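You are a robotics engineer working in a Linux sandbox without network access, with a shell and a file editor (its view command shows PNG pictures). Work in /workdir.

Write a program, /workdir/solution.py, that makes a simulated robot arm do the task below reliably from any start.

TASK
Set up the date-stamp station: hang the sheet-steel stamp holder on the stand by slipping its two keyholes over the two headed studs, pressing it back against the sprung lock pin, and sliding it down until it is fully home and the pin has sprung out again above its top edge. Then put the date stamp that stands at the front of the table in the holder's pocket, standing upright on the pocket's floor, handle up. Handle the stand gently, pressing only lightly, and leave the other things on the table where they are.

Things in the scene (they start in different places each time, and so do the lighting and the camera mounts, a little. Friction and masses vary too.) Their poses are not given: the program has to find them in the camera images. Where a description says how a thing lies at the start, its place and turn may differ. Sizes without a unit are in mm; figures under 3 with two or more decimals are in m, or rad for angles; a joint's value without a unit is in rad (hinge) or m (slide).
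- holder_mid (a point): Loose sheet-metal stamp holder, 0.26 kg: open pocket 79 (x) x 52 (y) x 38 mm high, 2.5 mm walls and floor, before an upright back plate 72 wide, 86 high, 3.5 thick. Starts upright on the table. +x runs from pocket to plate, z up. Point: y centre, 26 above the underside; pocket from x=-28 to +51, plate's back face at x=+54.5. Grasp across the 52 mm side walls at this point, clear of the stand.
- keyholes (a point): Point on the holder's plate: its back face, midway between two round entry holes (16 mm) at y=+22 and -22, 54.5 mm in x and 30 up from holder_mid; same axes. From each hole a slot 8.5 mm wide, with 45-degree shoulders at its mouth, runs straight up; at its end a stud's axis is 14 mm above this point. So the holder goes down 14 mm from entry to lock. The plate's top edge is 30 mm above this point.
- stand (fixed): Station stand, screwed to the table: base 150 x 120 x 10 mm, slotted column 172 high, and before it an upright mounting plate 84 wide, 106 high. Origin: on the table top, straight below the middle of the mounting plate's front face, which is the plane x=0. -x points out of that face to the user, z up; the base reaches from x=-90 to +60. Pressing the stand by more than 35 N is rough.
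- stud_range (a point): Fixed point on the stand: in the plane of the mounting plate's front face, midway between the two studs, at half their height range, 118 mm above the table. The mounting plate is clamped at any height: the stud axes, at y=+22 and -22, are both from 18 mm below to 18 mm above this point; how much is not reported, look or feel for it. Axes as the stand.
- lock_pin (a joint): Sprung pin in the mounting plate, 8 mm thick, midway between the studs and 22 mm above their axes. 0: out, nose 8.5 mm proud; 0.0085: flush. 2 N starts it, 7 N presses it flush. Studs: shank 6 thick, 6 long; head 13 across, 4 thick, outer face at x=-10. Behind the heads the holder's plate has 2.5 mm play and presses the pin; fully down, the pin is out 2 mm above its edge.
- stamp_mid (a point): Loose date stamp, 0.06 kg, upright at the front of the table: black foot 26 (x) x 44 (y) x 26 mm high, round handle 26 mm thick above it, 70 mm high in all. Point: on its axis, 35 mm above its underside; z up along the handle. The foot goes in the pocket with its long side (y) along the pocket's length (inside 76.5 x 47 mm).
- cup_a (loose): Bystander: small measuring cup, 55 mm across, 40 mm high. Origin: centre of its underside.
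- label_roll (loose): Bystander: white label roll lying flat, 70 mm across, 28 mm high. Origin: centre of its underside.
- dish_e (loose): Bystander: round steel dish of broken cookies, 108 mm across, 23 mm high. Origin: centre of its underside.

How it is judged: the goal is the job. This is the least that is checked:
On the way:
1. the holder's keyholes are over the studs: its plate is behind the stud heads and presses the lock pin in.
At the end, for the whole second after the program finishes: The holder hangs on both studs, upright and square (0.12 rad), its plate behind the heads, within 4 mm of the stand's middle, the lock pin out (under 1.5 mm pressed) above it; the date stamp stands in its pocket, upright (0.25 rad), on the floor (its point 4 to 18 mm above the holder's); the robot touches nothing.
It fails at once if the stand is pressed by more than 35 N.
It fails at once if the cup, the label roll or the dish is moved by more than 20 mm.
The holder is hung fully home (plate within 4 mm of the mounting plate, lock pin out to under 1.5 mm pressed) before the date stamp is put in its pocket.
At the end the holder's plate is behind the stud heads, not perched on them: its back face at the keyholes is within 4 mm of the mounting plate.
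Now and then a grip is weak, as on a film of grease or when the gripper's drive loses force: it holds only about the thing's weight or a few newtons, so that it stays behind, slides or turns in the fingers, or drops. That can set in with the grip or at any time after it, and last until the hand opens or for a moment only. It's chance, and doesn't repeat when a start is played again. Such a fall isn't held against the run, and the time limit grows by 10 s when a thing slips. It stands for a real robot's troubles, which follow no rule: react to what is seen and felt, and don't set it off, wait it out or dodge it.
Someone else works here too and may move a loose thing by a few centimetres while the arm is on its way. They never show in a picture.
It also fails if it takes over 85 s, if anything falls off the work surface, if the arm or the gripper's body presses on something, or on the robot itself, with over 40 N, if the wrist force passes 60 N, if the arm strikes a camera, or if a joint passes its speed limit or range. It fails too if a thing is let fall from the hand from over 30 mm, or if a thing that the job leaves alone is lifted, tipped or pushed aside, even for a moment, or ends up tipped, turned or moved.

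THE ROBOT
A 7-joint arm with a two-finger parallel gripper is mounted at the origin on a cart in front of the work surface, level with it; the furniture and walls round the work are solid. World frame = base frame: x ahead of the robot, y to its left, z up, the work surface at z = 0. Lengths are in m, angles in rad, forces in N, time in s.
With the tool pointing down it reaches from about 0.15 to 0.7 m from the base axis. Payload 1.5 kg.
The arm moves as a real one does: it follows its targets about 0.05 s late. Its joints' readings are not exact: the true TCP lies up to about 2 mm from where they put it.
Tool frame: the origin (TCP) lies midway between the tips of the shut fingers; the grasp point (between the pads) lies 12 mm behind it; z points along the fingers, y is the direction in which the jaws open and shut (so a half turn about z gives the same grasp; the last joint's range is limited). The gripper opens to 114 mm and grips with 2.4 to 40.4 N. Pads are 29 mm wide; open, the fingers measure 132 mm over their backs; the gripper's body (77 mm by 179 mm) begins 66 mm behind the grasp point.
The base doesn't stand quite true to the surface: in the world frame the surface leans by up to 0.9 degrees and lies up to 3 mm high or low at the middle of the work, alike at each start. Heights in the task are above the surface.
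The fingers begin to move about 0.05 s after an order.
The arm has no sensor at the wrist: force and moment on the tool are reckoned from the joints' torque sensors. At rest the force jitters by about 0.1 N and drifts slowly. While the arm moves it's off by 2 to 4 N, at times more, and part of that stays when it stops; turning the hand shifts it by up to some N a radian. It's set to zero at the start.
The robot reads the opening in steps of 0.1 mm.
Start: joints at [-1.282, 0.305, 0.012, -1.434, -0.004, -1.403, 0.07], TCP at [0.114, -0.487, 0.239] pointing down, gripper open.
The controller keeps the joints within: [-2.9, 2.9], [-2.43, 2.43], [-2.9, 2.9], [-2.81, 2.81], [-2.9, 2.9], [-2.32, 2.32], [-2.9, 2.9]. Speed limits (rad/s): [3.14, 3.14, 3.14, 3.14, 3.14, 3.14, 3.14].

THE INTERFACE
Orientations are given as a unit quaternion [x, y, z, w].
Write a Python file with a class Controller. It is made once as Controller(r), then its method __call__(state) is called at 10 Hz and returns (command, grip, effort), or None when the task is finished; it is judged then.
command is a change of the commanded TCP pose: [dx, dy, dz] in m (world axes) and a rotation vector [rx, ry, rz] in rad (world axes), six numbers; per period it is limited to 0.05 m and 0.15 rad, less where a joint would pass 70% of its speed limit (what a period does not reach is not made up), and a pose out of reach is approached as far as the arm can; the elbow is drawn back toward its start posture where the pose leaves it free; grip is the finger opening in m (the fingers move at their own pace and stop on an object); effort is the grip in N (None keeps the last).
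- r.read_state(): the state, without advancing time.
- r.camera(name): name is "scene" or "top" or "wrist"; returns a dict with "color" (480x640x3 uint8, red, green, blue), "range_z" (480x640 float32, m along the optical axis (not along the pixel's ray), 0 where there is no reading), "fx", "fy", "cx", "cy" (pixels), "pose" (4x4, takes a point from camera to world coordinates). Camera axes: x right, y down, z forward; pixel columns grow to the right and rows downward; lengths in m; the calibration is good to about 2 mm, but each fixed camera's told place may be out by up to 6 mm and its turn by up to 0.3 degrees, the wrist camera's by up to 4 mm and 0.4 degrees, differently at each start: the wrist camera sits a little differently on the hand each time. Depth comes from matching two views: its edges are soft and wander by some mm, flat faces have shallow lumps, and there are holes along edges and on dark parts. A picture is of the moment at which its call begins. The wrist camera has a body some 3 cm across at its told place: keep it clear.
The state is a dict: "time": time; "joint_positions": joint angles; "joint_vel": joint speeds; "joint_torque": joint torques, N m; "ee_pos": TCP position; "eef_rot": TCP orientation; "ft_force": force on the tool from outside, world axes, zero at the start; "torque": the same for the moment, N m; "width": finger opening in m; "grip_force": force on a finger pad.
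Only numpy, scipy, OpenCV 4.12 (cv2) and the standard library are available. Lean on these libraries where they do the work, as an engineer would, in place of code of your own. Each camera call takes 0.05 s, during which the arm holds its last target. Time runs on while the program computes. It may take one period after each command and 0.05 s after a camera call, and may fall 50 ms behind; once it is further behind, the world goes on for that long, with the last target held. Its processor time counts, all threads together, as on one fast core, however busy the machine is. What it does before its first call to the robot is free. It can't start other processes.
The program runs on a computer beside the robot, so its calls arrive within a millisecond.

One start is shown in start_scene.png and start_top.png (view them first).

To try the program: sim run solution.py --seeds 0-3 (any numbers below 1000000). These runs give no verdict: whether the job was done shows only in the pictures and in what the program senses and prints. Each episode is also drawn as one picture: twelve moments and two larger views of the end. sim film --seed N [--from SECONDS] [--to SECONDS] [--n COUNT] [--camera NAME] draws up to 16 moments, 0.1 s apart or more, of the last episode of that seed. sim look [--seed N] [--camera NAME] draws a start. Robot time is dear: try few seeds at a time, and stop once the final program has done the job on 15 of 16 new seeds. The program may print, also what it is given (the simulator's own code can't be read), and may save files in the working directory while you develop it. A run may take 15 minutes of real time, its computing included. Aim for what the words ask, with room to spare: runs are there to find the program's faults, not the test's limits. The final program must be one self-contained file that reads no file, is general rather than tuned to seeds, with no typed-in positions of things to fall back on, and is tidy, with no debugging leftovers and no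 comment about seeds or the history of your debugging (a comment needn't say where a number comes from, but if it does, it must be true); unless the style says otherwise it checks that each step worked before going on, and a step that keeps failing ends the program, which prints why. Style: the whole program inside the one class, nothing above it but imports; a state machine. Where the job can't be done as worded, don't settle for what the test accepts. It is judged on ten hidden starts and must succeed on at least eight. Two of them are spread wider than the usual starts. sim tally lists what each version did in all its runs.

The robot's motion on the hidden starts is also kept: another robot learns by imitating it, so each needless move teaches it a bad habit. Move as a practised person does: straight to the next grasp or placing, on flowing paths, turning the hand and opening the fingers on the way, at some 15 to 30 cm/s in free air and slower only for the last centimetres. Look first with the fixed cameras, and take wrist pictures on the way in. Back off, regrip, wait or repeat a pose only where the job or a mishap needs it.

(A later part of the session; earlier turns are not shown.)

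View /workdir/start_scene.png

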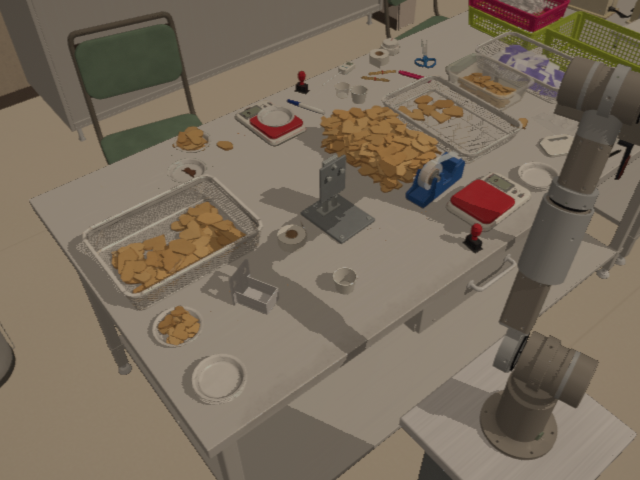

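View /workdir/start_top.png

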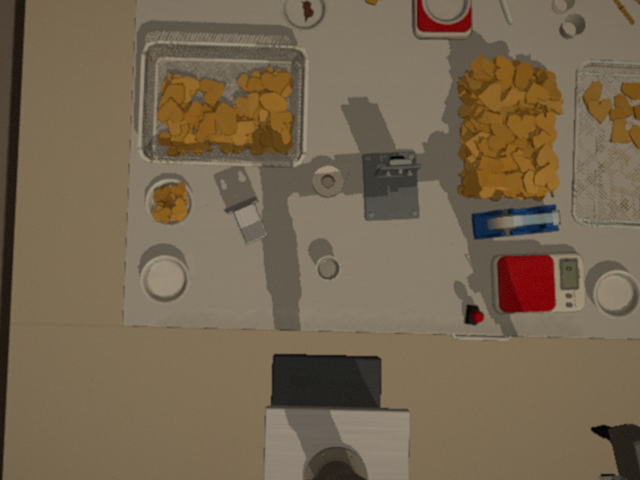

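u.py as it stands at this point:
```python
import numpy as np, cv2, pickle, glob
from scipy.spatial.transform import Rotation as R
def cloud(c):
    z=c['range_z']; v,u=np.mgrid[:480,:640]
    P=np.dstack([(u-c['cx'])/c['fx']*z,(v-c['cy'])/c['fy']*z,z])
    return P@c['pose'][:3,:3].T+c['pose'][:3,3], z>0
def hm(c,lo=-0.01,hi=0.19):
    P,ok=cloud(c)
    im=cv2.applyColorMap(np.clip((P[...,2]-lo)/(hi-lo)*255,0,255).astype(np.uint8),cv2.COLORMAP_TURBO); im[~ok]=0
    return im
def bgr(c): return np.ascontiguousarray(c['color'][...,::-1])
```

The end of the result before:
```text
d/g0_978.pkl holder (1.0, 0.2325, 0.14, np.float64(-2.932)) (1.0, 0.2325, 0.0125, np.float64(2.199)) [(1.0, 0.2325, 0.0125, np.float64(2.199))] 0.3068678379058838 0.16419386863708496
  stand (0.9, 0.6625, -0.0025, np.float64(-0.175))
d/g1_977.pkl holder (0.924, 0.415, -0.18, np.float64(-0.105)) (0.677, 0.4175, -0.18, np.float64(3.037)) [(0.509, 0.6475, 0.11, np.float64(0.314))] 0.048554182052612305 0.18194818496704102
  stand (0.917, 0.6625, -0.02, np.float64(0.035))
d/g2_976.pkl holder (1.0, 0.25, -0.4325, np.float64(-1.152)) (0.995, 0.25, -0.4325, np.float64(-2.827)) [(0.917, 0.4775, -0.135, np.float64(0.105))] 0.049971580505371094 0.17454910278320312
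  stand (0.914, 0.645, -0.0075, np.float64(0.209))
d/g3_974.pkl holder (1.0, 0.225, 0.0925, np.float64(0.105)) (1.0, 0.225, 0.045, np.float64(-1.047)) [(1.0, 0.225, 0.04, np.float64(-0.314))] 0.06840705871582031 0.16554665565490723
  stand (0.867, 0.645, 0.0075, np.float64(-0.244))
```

```bash
cd /workdir; cat > ex.py <<'E'
import numpy as np, pickle
from scipy.spatial.transform import Rotation as R
def ori(yaw,tilt): return R.from_euler('z',yaw)*R.from_euler('y',-tilt)*R.from_euler('x',np.pi)
class Controller:
    def __init__(s,r): s.r=r; s.g=None; s.log=[]; s.pics=[]
    def __call__(s,st):
        s.st=st
        if s.g is None: s.p=st['ee_pos'].copy(); s.R=R.from_quat(st['eef_rot']); s.g=s.run(); s.w=.09
        o=next(s.g,None); s.log.append((st,s.p.copy(),s.R.as_quat()))
        if o is None: pickle.dump((s.log,s.pics),open('/workdir/d/ex.pkl','wb'))
        return o
    def go(s,p,Rr,T,pic=True):
        p0,R0=s.p.copy(),s.R;n=int(T*10);rv=(Rr*R0.inv()).as_rotvec()
        for i in range(1,n+3):
            u=min(i/n,1);u=u*u*(3-2*u);q=p0+(p-p0)*u;Q=R.from_rotvec(rv*u)*R0
            c=np.r_[q-s.p,(Q*s.R.inv()).as_rotvec()];s.p,s.R=q,Q
            yield c,s.w,40
        if pic: s.pics.append((s.r.read_state(),s.r.camera('wrist')))
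    def run(s):
        t=np.radians(30);hy=.105;sy=.209
        hx=np.array([np.cos(hy),np.sin(hy),0]);sx=np.array([np.cos(sy),np.sin(sy),0]);Z=np.array([0,0,1.])
        H=np.array([.4775,-.135,.026+.002])-.01325*hx; S=np.array([.645,-.0075,0])+.015*sx
        Rh=ori(hy,t);a=Rh.apply([0,0,1])
        yield from s.go(H+.14*Z-.04*hx,Rh,2.5)
        yield from s.go(H+.07*Z,Rh,.8)
        yield from s.go(H+.012*a,Rh,1)
        s.w=0
        yield from s.go(H+.012*a,Rh,.8)
        yield from s.go(H+.012*a+.07*Z,Rh,.8)
        Rs=ori(sy,t);a=Rs.apply([0,0,1])
        yield from s.go(S-.13*sx+.088*Z+.012*a,Rs,1.5)
        yield from s.go(S-.10*sx+.078*Z+.012*a,Rs,.5)
        yield from s.go(S-.08*sx+.088*Z+.012*a,Rs,.5)
        yield from s.go(S-.13*sx+.098*Z+.012*a,Rs,.5,False)
        a=Rh.apply([0,0,1])
        yield from s.go(H+.012*a+.07*Z,Rh,1.2,False)
        yield from s.go(H+.012*a,Rh,.8,False)
        s.w=.09
        yield from s.go(H+.012*a,Rh,.4,False)
        yield from s.go(H+.14*Z,Rh,.8,False)
        yield from s.go(S-.06*sx+.16*Z,Rs,1)
        yield from s.go(np.array([.45,.29,.17]),ori(0,t),1.5)
        yield from s.go(np.array([.47,.29,.11]),ori(0,0),1)
E
sim run ex.py --seeds 1; python3 -c "
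from u import *
log,pics=pickle.load(open('d/ex.pkl','rb'))
im=[bgr(c) for s,c in pics];print(len(im))
while len(im)%3: im.append(im[0]*0)
cv2.imwrite('m.png',np.vstack([np.hstack(im[i:i+3]) for i in range(0,len(im),3)]))
im=[hm(c) for s,c in pics]
while len(im)%3: im.append(im[0]*0)
cv2.imwrite('m2.png',np.vstack([np.hstack(im[i:i+3]) for i in range(0,len(im),3)]))
np.set_printoptions(precision=3,suppress=True,linewidth=200)
for s,p,q in log[:110]: print(round(s['time'],2),(s['ee_pos']-p)*1000,s['joint_positions'],s['ft_force'],s['torque'],s['width'],round(s['grip_force'],1))
"
```

View /workdir/m.png

View /workdir/m2.png

```text
seed 1: ran (20.65 s)
  peaks (forces smoothed over 0.04 s; joint_speed as a share of its limit): {'wrist_N': 3.46, 'joint_speed': 0.61}
seed 1 drawn, picture: /workdir/pics/film_5_1.png
1 run
11
0.0 [-1.442 -1.611  0.32 ] [-1.284  0.305  0.015 -1.439  0.001 -1.4    0.068] [0. 0. 0.] [ 0.006 -0.014  0.004] 0.11424 0.0
0.1 [-5.926 -6.308  1.898] [-1.284  0.303  0.014 -1.44   0.001 -1.399  0.067] [0.045 0.071 0.152] [-0.009  0.01   0.03 ] 0.111792 0.0
0.2 [-11.082 -11.089   3.429] [-1.281  0.294  0.015 -1.451  0.001 -1.391  0.059] [ 0.546 -0.42  -0.969] [0.073 0.024 0.104] 0.102 0.0
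0.3 [-14.285 -15.129   4.443] [-1.273  0.278  0.018 -1.475  0.006 -1.374  0.045] [0.276 0.997 0.385] [-0.046  0.023  0.055] 0.09231 0.0
0.4 [-16.893 -18.246   5.315] [-1.261  0.255  0.024 -1.509  0.014 -1.352  0.023] [0.099 0.86  1.274] [-0.091  0.019  0.037] 0.09027 0.0
0.5 [-19.774 -20.25    6.029] [-1.248  0.227  0.032 -1.55   0.025 -1.327 -0.005] [-0.701  0.127  0.55 ] [-0.027  0.049 -0.049] 0.090066 0.0
0.6 [-22.34  -22.185   6.617] [-1.231  0.196  0.041 -1.596  0.038 -1.297 -0.038] [ 1.218  0.848 -1.14 ] [0.13  0.043 0.133] 0.089964 0.0
0.7 [-24.333 -24.337   7.165] [-1.212  0.161  0.051 -1.646  0.054 -1.262 -0.076] [-0.347 -0.368 -1.14 ] [ 0.103  0.09  -0.01 ] 0.089964 0.0
0.8 [-26.041 -26.175   7.617] [-1.19   0.126  0.061 -1.698  0.073 -1.225 -0.119] [-0.054  0.403 -0.316] [0.072 0.085 0.03 ] 0.089964 0.0
0.9 [-27.439 -27.637   7.972] [-1.165  0.09   0.073 -1.75   0.095 -1.185 -0.166] [0.604 2.067 1.336] [-0.036  0.057  0.118] 0.089964 0.0
1.0 [-28.722 -28.808   8.23 ] [-1.137  0.055  0.084 -1.801  0.119 -1.145 -0.217] [-0.592  0.448  1.201] [-0.018  0.109 -0.01 ] 0.089964 0.0
1.1 [-30.102 -29.833   8.39 ] [-1.106  0.022  0.095 -1.851  0.145 -1.104 -0.269] [ 1.024  1.305 -0.472] [0.109 0.152 0.158] 0.089964 0.0
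1.2 [-31.582 -30.827   8.432] [-1.072 -0.008  0.105 -1.897  0.172 -1.063 -0.322] [0.047 1.543 1.022] [-0.023  0.15   0.135] 0.089964 0.0
1.3 [-31.073 -30.598   8.436] [-1.035 -0.034  0.118 -1.94   0.202 -1.021 -0.376] [0.154 2.61  1.996] [-0.063  0.073  0.169] 0.089964 0.0
1.4 [-30.695 -30.253   8.323] [-0.995 -0.056  0.129 -1.979  0.231 -0.979 -0.429] [0.873 1.014 0.109] [0.032 0.19  0.111] 0.089964 0.0
1.5 [-29.905 -29.449   8.129] [-0.954 -0.073  0.141 -2.013  0.261 -0.937 -0.482] [0.538 2.91  0.071] [0.033 0.236 0.238] 0.089964 0.0
1.6 [-28.797 -28.243   7.838] [-0.911 -0.085  0.152 -2.043  0.289 -0.896 -0.535] [0.659 2.302 1.06 ] [-0.028  0.161  0.189] 0.089964 0.0
1.7 [-27.907 -27.028   7.255] [-0.866 -0.091  0.161 -2.068  0.311 -0.856 -0.585] [-0.542  1.843  0.412] [-0.041  0.302  0.156] 0.089964 0.0
1.8 [-25.591 -24.253   6.821] [-0.823 -0.093  0.17  -2.088  0.338 -0.818 -0.629] [-0.284  3.574 -0.044] [0.021 0.305 0.27 ] 0.089964 0.0
1.9 [-23.133 -21.401   6.991] [-0.783 -0.093  0.178 -2.103  0.362 -0.782 -0.678] [1.252 2.315 0.352] [-0.009  0.301  0.219] 0.089964 0.0
2.0 [-20.383 -18.413   7.405] [-0.745 -0.091  0.184 -2.114  0.384 -0.749 -0.723] [0.332 3.584 1.648] [-0.083  0.186  0.305] 0.089964 0.0
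2.1 [-17.352 -14.798   6.994] [-0.71  -0.084  0.188 -2.122  0.404 -0.721 -0.764] [-0.169  3.777  0.294] [-0.045  0.31   0.308] 0.089964 0.0
2.2 [-13.963 -10.665   6.345] [-0.68  -0.077  0.189 -2.127  0.42  -0.697 -0.797] [0.414 3.075 0.364] [-0.038  0.327  0.256] 0.089964 0.0
2.3 [-9.61  -6.304  5.553] [-0.653 -0.069  0.189 -2.13   0.435 -0.676 -0.824] [-1.024  4.072  1.044] [-0.092  0.241  0.322] 0.089964 0.0
2.4 [-5.163 -2.473  4.2  ] [-0.632 -0.06   0.183 -2.13   0.445 -0.661 -0.842] [0.099 4.68  0.539] [-0.096  0.34   0.417] 0.089964 0.0
2.5 [-2.679 -0.161  2.66 ] [-0.617 -0.054  0.174 -2.13   0.45  -0.654 -0.851] [-1.741  4.328  0.016] [-0.083  0.35   0.318] 0.089964 0.0
2.6 [-2.577 -0.064  1.501] [-0.605 -0.051  0.162 -2.13   0.451 -0.651 -0.852] [-0.872  4.718 -0.028] [-0.092  0.359  0.388] 0.089964 0.0
2.7 [-5.038 -0.957  3.691] [-0.594 -0.048  0.15  -2.13   0.451 -0.65  -0.852] [-0.835  4.78   0.69 ] [-0.105  0.312  0.41 ] 0.089964 0.0
2.85 [-9.472 -4.342 10.011] [-0.587 -0.043  0.138 -2.13   0.451 -0.643 -0.851] [-0.409  4.004  1.563] [-0.115  0.226  0.317] 0.089964 0.0
2.95 [-11.016  -4.822  16.911] [-0.573 -0.028  0.133 -2.13   0.454 -0.624 -0.851] [-1.459  3.821  2.239] [-0.114  0.135  0.308] 0.089964 0.0
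3.05 [-10.328  -5.196  22.037] [-0.558 -0.002  0.13  -2.13   0.462 -0.591 -0.857] [0.571 3.611 1.665] [-0.144  0.217  0.317] 0.089964 0.0
3.15 [-10.476  -4.926  22.827] [-0.543  0.03   0.129 -2.135  0.473 -0.553 -0.866] [-0.061  4.432  0.836] [-0.116  0.277  0.385] 0.089964 0.0
3.25 [-9.539 -4.724 20.981] [-0.529  0.066  0.129 -2.139  0.488 -0.512 -0.878] [1.02  3.952 0.351] [-0.096  0.363  0.348] 0.089964 0.0
3.35 [-7.391 -4.581 16.682] [-0.518  0.099  0.13  -2.142  0.503 -0.476 -0.891] [-0.601  4.278  0.696] [-0.093  0.285  0.36 ] 0.089964 0.0
3.45 [-3.876 -3.843  9.879] [-0.51   0.126  0.13  -2.143  0.517 -0.447 -0.904] [-0.172  4.282  1.693] [-0.106  0.236  0.352] 0.089964 0.0
3.55 [-1.025 -1.486  3.898] [-0.503  0.141  0.132 -2.144  0.527 -0.433 -0.913] [0.817 5.274 0.285] [-0.098  0.383  0.444] 0.089964 0.0
3.65 [0.11  0.938 2.37 ] [-0.494  0.145  0.129 -2.145  0.531 -0.429 -0.917] [-0.996  3.679  0.642] [-0.071  0.316  0.288] 0.089964 0.0
3.75 [-0.312  1.194  4.614] [-0.488  0.145  0.122 -2.145  0.532 -0.429 -0.92 ] [-0.273  4.969 -0.84 ] [-0.091  0.437  0.414] 0.089964 0.0
3.9 [-1.333 -1.043  9.813] [-0.486  0.148  0.116 -2.145  0.537 -0.426 -0.925] [-0.638  4.389  2.219] [-0.132  0.159  0.357] 0.089964 0.0
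4.0 [-1.941 -2.067 14.523] [-0.487  0.157  0.114 -2.149  0.551 -0.415 -0.94 ] [-0.473  4.664  0.313] [-0.132  0.332  0.398] 0.089964 0.0
4.1 [-2.644 -2.533 17.451] [-0.489  0.173  0.116 -2.156  0.574 -0.395 -0.967] [0.212 4.46  0.445] [-0.103  0.321  0.374] 0.089964 0.0
4.2 [-2.889 -2.47  19.084] [-0.497  0.194  0.125 -2.165  0.605 -0.368 -1.003] [-0.689  2.712  1.138] [-0.098  0.253  0.22 ] 0.089964 0.0
4.3 [-2.837 -2.103 19.41 ] [-0.51   0.219  0.14  -2.175  0.643 -0.338 -1.048] [-0.261  4.046  1.386] [-0.099  0.251  0.326] 0.089964 0.0
4.4 [-2.817 -2.085 18.331] [-0.528  0.244  0.162 -2.185  0.684 -0.307 -1.096] [0.265 3.541 1.362] [-0.103  0.262  0.293] 0.089964 0.0
4.5 [-2.737 -2.112 15.834] [-0.551  0.269  0.188 -2.194  0.725 -0.276 -1.145] [0.65  2.994 1.671] [-0.089  0.24   0.262] 0.089964 0.0
4.6 [-2.661 -2.362 11.916] [-0.575  0.291  0.215 -2.202  0.761 -0.248 -1.189] [-0.974  3.647  2.338] [-0.11   0.146  0.281] 0.089964 0.0
4.7 [-2.904 -3.415  6.536] [-0.596  0.308  0.237 -2.208  0.789 -0.226 -1.223] [-0.624  4.412  0.766] [-0.087  0.288  0.357] 0.089964 0.0
4.8 [-3.009 -4.347  2.449] [-0.609  0.317  0.251 -2.212  0.803 -0.214 -1.24 ] [0.676 4.659 1.841] [-0.142  0.226  0.426] 0.089964 0.0
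4.9 [-2.265 -2.912  1.698] [-0.612  0.319  0.257 -2.213  0.807 -0.211 -1.244] [-0.432  3.665  2.393] [-0.11   0.176  0.314] 0.089964 0.0
5.0 [-1.87  -2.205  1.751] [-0.612  0.319  0.259 -2.213  0.807 -0.211 -1.244] [-0.728  2.551  1.206] [-0.088  0.245  0.205] 0.089964 0.0
5.15 [-1.601 -1.603  1.792] [-0.612  0.319  0.261 -2.213  0.807 -0.211 -1.244] [-0.039  4.267  2.323] [-0.136  0.173  0.365] 0.087516 0.0
5.25 [-1.502 -1.439  1.815] [-0.613  0.319  0.261 -2.213  0.807 -0.211 -1.244] [-0.238  4.875  2.352] [-0.131  0.166  0.396] 0.077724 0.0
5.35 [-1.47  -1.388  1.816] [-0.613  0.319  0.262 -2.213  0.806 -0.211 -1.244] [-0.257  4.594  2.381] [-0.146  0.167  0.39 ] 0.066606 0.0
5.45 [-1.445 -1.357  1.817] [-0.613  0.319  0.262 -2.213  0.805 -0.211 -1.243] [-0.445  4.183  2.774] [-0.143  0.151  0.35 ] 0.055386 0.0
5.55 [-1.512 -1.502  1.801] [-0.614  0.319  0.262 -2.213  0.805 -0.211 -1.243] [-0.34   4.336  2.222] [-0.143  0.187  0.364] 0.051816 39.9
5.65 [-1.513 -1.5    1.796] [-0.614  0.319  0.263 -2.213  0.805 -0.211 -1.242] [-0.836  4.118  2.642] [-0.16   0.169  0.356] 0.051816 39.9
5.75 [-1.512 -1.5    1.795] [-0.614  0.319  0.263 -2.213  0.804 -0.211 -1.242] [-0.895  4.067  3.097] [-0.156  0.145  0.326] 0.051816 39.9
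5.85 [-1.51  -1.495  1.794] [-0.614  0.319  0.263 -2.213  0.804 -0.21  -1.242] [-1.056  3.943  3.366] [-0.174  0.129  0.31 ] 0.051816 39.9
5.95 [-1.513 -1.498  1.79 ] [-0.615  0.319  0.264 -2.213  0.804 -0.21  -1.241] [-1.251  4.032  3.617] [-0.19   0.135  0.32 ] 0.051816 39.9
6.05 [-1.507 -1.496 -1.219] [-0.615  0.319  0.264 -2.213  0.803 -0.21  -1.241] [-1.22   3.874  3.981] [-0.192  0.099  0.307] 0.051816 39.9
6.2 [-2.562 -0.595 -8.936] [-0.611  0.317  0.26  -2.213  0.797 -0.215 -1.235] [-1.97   4.626 -0.284] [-0.208  0.363  0.378] 0.051816 39.9
6.3 [ -6.1     1.408 -17.177] [-0.592  0.307  0.238 -2.213  0.776 -0.235 -1.207] [-1.818  5.137 -3.141] [-0.129  0.822  0.434] 0.051816 39.9
6.4 [ -6.421   1.286 -20.735] [-0.561  0.287  0.203 -2.203  0.742 -0.263 -1.164] [-1.457  4.637 -1.826] [-0.152  0.624  0.385] 0.051816 39.9
6.5 [ -6.156   1.291 -21.374] [-0.527  0.262  0.165 -2.19   0.7   -0.297 -1.112] [-0.17   3.591 -1.836] [-0.128  0.623  0.317] 0.051816 39.9
6.6 [ -6.02    1.336 -19.671] [-0.496  0.237  0.131 -2.176  0.657 -0.333 -1.059] [ 0.301  3.776 -2.467] [-0.137  0.687  0.315] 0.051816 39.9
6.7 [ -5.827   1.44  -15.527] [-0.471  0.214  0.105 -2.163  0.619 -0.365 -1.013] [-1.554  3.11  -1.832] [-0.142  0.611  0.239] 0.051816 39.9
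6.8 [-5.471  1.917 -8.922] [-0.454  0.196  0.088 -2.152  0.59  -0.39  -0.978] [ 1.438  4.201 -2.28 ] [-0.159  0.683  0.38 ] 0.051816 39.9
6.9 [-3.826  2.356 -2.454] [-0.443  0.186  0.079 -2.143  0.576 -0.403 -0.961] [ 0.442  3.658 -2.831] [-0.136  0.694  0.312] 0.051816 39.9
7.0 [-2.336  2.908  0.055] [-0.436  0.183  0.074 -2.139  0.573 -0.407 -0.958] [ 1.67   3.998 -1.016] [-0.143  0.563  0.361] 0.051816 39.9
7.1 [-3.214  0.376  0.608] [-0.434  0.183  0.07  -2.138  0.573 -0.408 -0.959] [-1.099  3.548 -1.823] [-0.147  0.612  0.276] 0.051816 39.9
7.25 [-5.672 -6.553  1.756] [-0.436  0.183  0.065 -2.136  0.573 -0.408 -0.959] [-1.653  4.151 -2.591] [-0.145  0.69   0.337] 0.051816 39.9
7.35 [ -8.19  -12.762   3.163] [-0.427  0.183  0.059 -2.134  0.57  -0.403 -0.945] [-0.918  1.548 -2.257] [-0.279  0.706  0.174] 0.051816 39.9
7.45 [ -8.977 -14.124   4.707] [-0.411  0.184  0.06  -2.132  0.565 -0.399 -0.939] [-1.759  4.507 -1.875] [-0.158  0.634  0.361] 0.051816 39.9
7.55 [-10.036 -16.      4.884] [-0.39   0.189  0.061 -2.129  0.555 -0.392 -0.915] [-0.892  2.658 -2.105] [-0.169  0.685  0.233] 0.051816 39.9
7.65 [-10.754 -16.345   4.459] [-0.365  0.196  0.063 -2.125  0.542 -0.383 -0.89 ] [-0.845  2.447 -1.938] [-0.133  0.652  0.211] 0.051816 39.9
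7.75 [-10.993 -15.988   4.059] [-0.336  0.205  0.065 -2.119  0.528 -0.374 -0.861] [ 0.189  2.824 -0.944] [-0.164  0.579  0.264] 0.051816 39.9
7.85 [-10.799 -14.572   3.824] [-0.306  0.214  0.068 -2.113  0.512 -0.366 -0.83 ] [-0.46  3.7  -1.32] [-0.196  0.599  0.32 ] 0.051816 39.9
7.95 [-10.382 -12.314   3.695] [-0.274  0.224  0.068 -2.105  0.495 -0.358 -0.798] [ 0.908  2.639 -0.679] [-0.159  0.547  0.229] 0.051816 39.9
8.05 [ -9.86  -10.41    3.579] [-0.241  0.234  0.067 -2.096  0.478 -0.35  -0.767] [-1.89   4.125 -1.995] [-0.184  0.61   0.322] 0.051816 39.9
8.15 [-9.142 -8.433  3.419] [-0.21   0.244  0.063 -2.087  0.461 -0.343 -0.737] [-0.707  4.796 -1.424] [-0.182  0.568  0.406] 0.051816 39.9
8.25 [-8.189 -7.018  3.23 ] [-0.183  0.254  0.058 -2.077  0.452 -0.338 -0.704] [-2.148  4.961 -1.442] [-0.175  0.552  0.401] 0.051816 39.9
8.35 [-7.011 -7.107  2.984] [-0.16   0.264  0.052 -2.068  0.436 -0.334 -0.686] [-2.465  3.026 -1.857] [-0.176  0.594  0.254] 0.051816 39.9
8.45 [-5.434 -5.543  2.617] [-0.142  0.272  0.048 -2.06   0.425 -0.331 -0.668] [-0.551  4.289 -2.493] [-0.194  0.678  0.364] 0.051816 39.9
8.55 [-3.335 -3.016  2.283] [-0.129  0.277  0.045 -2.054  0.417 -0.329 -0.656] [-1.097  3.876 -0.888] [-0.199  0.514  0.309] 0.051816 39.9
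8.65 [-1.799 -1.061  2.052] [-0.122  0.28   0.043 -2.051  0.412 -0.328 -0.649] [-1.156  4.078 -1.563] [-0.173  0.585  0.353] 0.051816 39.9
8.75 [-1.508 -1.092  1.986] [-0.121  0.281  0.042 -2.051  0.411 -0.327 -0.647] [-1.123  4.214 -1.511] [-0.217  0.574  0.363] 0.051816 39.9
8.85 [-4.562 -2.164  3.044] [-0.122  0.281  0.042 -2.051  0.411 -0.327 -0.647] [-1.301  4.313 -0.942] [-0.236  0.54   0.361] 0.051816 39.9
9.0 [-10.518  -3.801   4.904] [-0.121  0.285  0.042 -2.048  0.409 -0.327 -0.645] [-1.114  4.306 -1.937] [-0.22   0.625  0.353] 0.051816 39.9
9.1 [-13.797  -5.574   6.174] [-0.117  0.297  0.041 -2.036  0.404 -0.324 -0.637] [-1.505  3.033 -1.777] [-0.191  0.605  0.253] 0.051816 39.9
9.2 [-12.694  -6.444   6.018] [-0.111  0.317  0.039 -2.017  0.397 -0.321 -0.625] [-0.538  3.927 -0.871] [-0.254  0.545  0.347] 0.051816 39.9
9.3 [-7.651 -3.708  4.163] [-0.101  0.336  0.038 -1.999  0.391 -0.319 -0.614] [-0.62   5.087 -1.905] [-0.209  0.625  0.427] 0.051816 39.9
9.4 [-2.483 -0.755  2.36 ] [-0.094  0.348  0.037 -1.988  0.386 -0.317 -0.607] [-1.479  4.395 -2.523] [-0.185  0.662  0.368] 0.051816 39.9
9.5 [-1.379  1.063  1.757] [-0.09   0.351  0.037 -1.985  0.385 -0.317 -0.607] [ 0.093  3.971 -0.982] [-0.1    0.566  0.328] 0.051816 39.9
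9.6 [-3.247 -1.344  0.839] [-0.093  0.351  0.037 -1.985  0.383 -0.317 -0.605] [-0.19   5.119 -1.301] [-0.227  0.562  0.427] 0.051816 39.9
9.75 [-7.561 -3.688 -1.148] [-0.094  0.351  0.036 -1.983  0.38  -0.318 -0.6  ] [-1.758  5.056 -0.514] [-0.248  0.544  0.415] 0.051816 39.9
9.85 [-9.828 -4.16  -2.115] [-0.088  0.354  0.032 -1.972  0.373 -0.325 -0.59 ] [-1.598  3.537 -2.599] [-0.216  0.705  0.313] 0.051816 39.9
9.95 [-8.813 -3.837 -1.474] [-0.079  0.36   0.026 -1.953  0.363 -0.336 -0.575] [-0.155  3.101 -3.044] [-0.186  0.73   0.261] 0.051816 39.9
10.05 [-5.238 -2.626  0.365] [-0.069  0.365  0.019 -1.936  0.353 -0.347 -0.561] [ 0.885  4.087 -1.206] [-0.189  0.593  0.349] 0.051816 39.9
10.15 [-1.711 -1.15   2.136] [-0.063  0.369  0.016 -1.925  0.347 -0.353 -0.552] [ 0.684  3.92  -0.701] [-0.215  0.533  0.322] 0.051816 39.9
10.25 [-1.191  0.23   2.247] [-0.06   0.37   0.016 -1.922  0.344 -0.356 -0.549] [-0.464  3.619 -2.816] [-0.185  0.711  0.301] 0.051816 39.9
10.35 [3.894 2.164 1.198] [-0.058  0.37   0.016 -1.922  0.343 -0.356 -0.548] [-0.294  3.884 -1.485] [-0.14   0.594  0.333] 0.051816 39.9
10.5 [15.122  2.845 -1.271] [-0.063  0.368  0.017 -1.925  0.343 -0.355 -0.55 ] [ 2.221  5.78  -1.298] [-0.227  0.463  0.487] 0.051816 39.9
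10.6 [19.83   3.749 -3.676] [-0.074  0.35   0.022 -1.948  0.35  -0.355 -0.562] [ 1.523  5.686 -3.473] [-0.176  0.799  0.502] 0.051816 39.9
10.7 [17.88   2.74  -3.309] [-0.089  0.32   0.028 -1.982  0.361 -0.353 -0.581] [ 0.287  4.747 -2.662] [-0.216  0.725  0.414] 0.051816 39.9
10.8 [ 9.565  0.035 -1.194] [-0.105  0.29   0.033 -2.014  0.373 -0.353 -0.602] [ 0.909  3.799 -2.222] [-0.187  0.675  0.333] 0.051816 39.9
10.9 [ 0.803 -3.83   0.995] [-0.118  0.27   0.035 -2.035  0.382 -0.353 -0.616] [-0.069  3.828 -2.391] [-0.211  0.715  0.333] 0.051816 39.9
11.0 [-1.781 -5.937  1.958] [-0.12   0.264  0.032 -2.041  0.385 -0.353 -0.62 ] [ 0.415  4.316 -2.223] [-0.281  0.679  0.389] 0.051816 39.9
11.1 [-0.209 -2.07   1.912] [-0.12   0.264  0.035 -2.041  0.385 -0.353 -0.619] [-0.867  4.26  -3.474] [-0.243  0.781  0.37 ] 0.051816 39.9
11.2 [3.573 8.191 2.047] [-0.116  0.263  0.04  -2.042  0.388 -0.353 -0.622] [-1.3   2.82 -1.48] [-0.183  0.59   0.211] 0.051816 39.9
11.3 [ 6.659 13.573  2.072] [-0.126  0.259  0.041 -2.047  0.395 -0.353 -0.637] [ 1.007  4.588 -2.273] [-0.166  0.679  0.398] 0.051816 39.9
```

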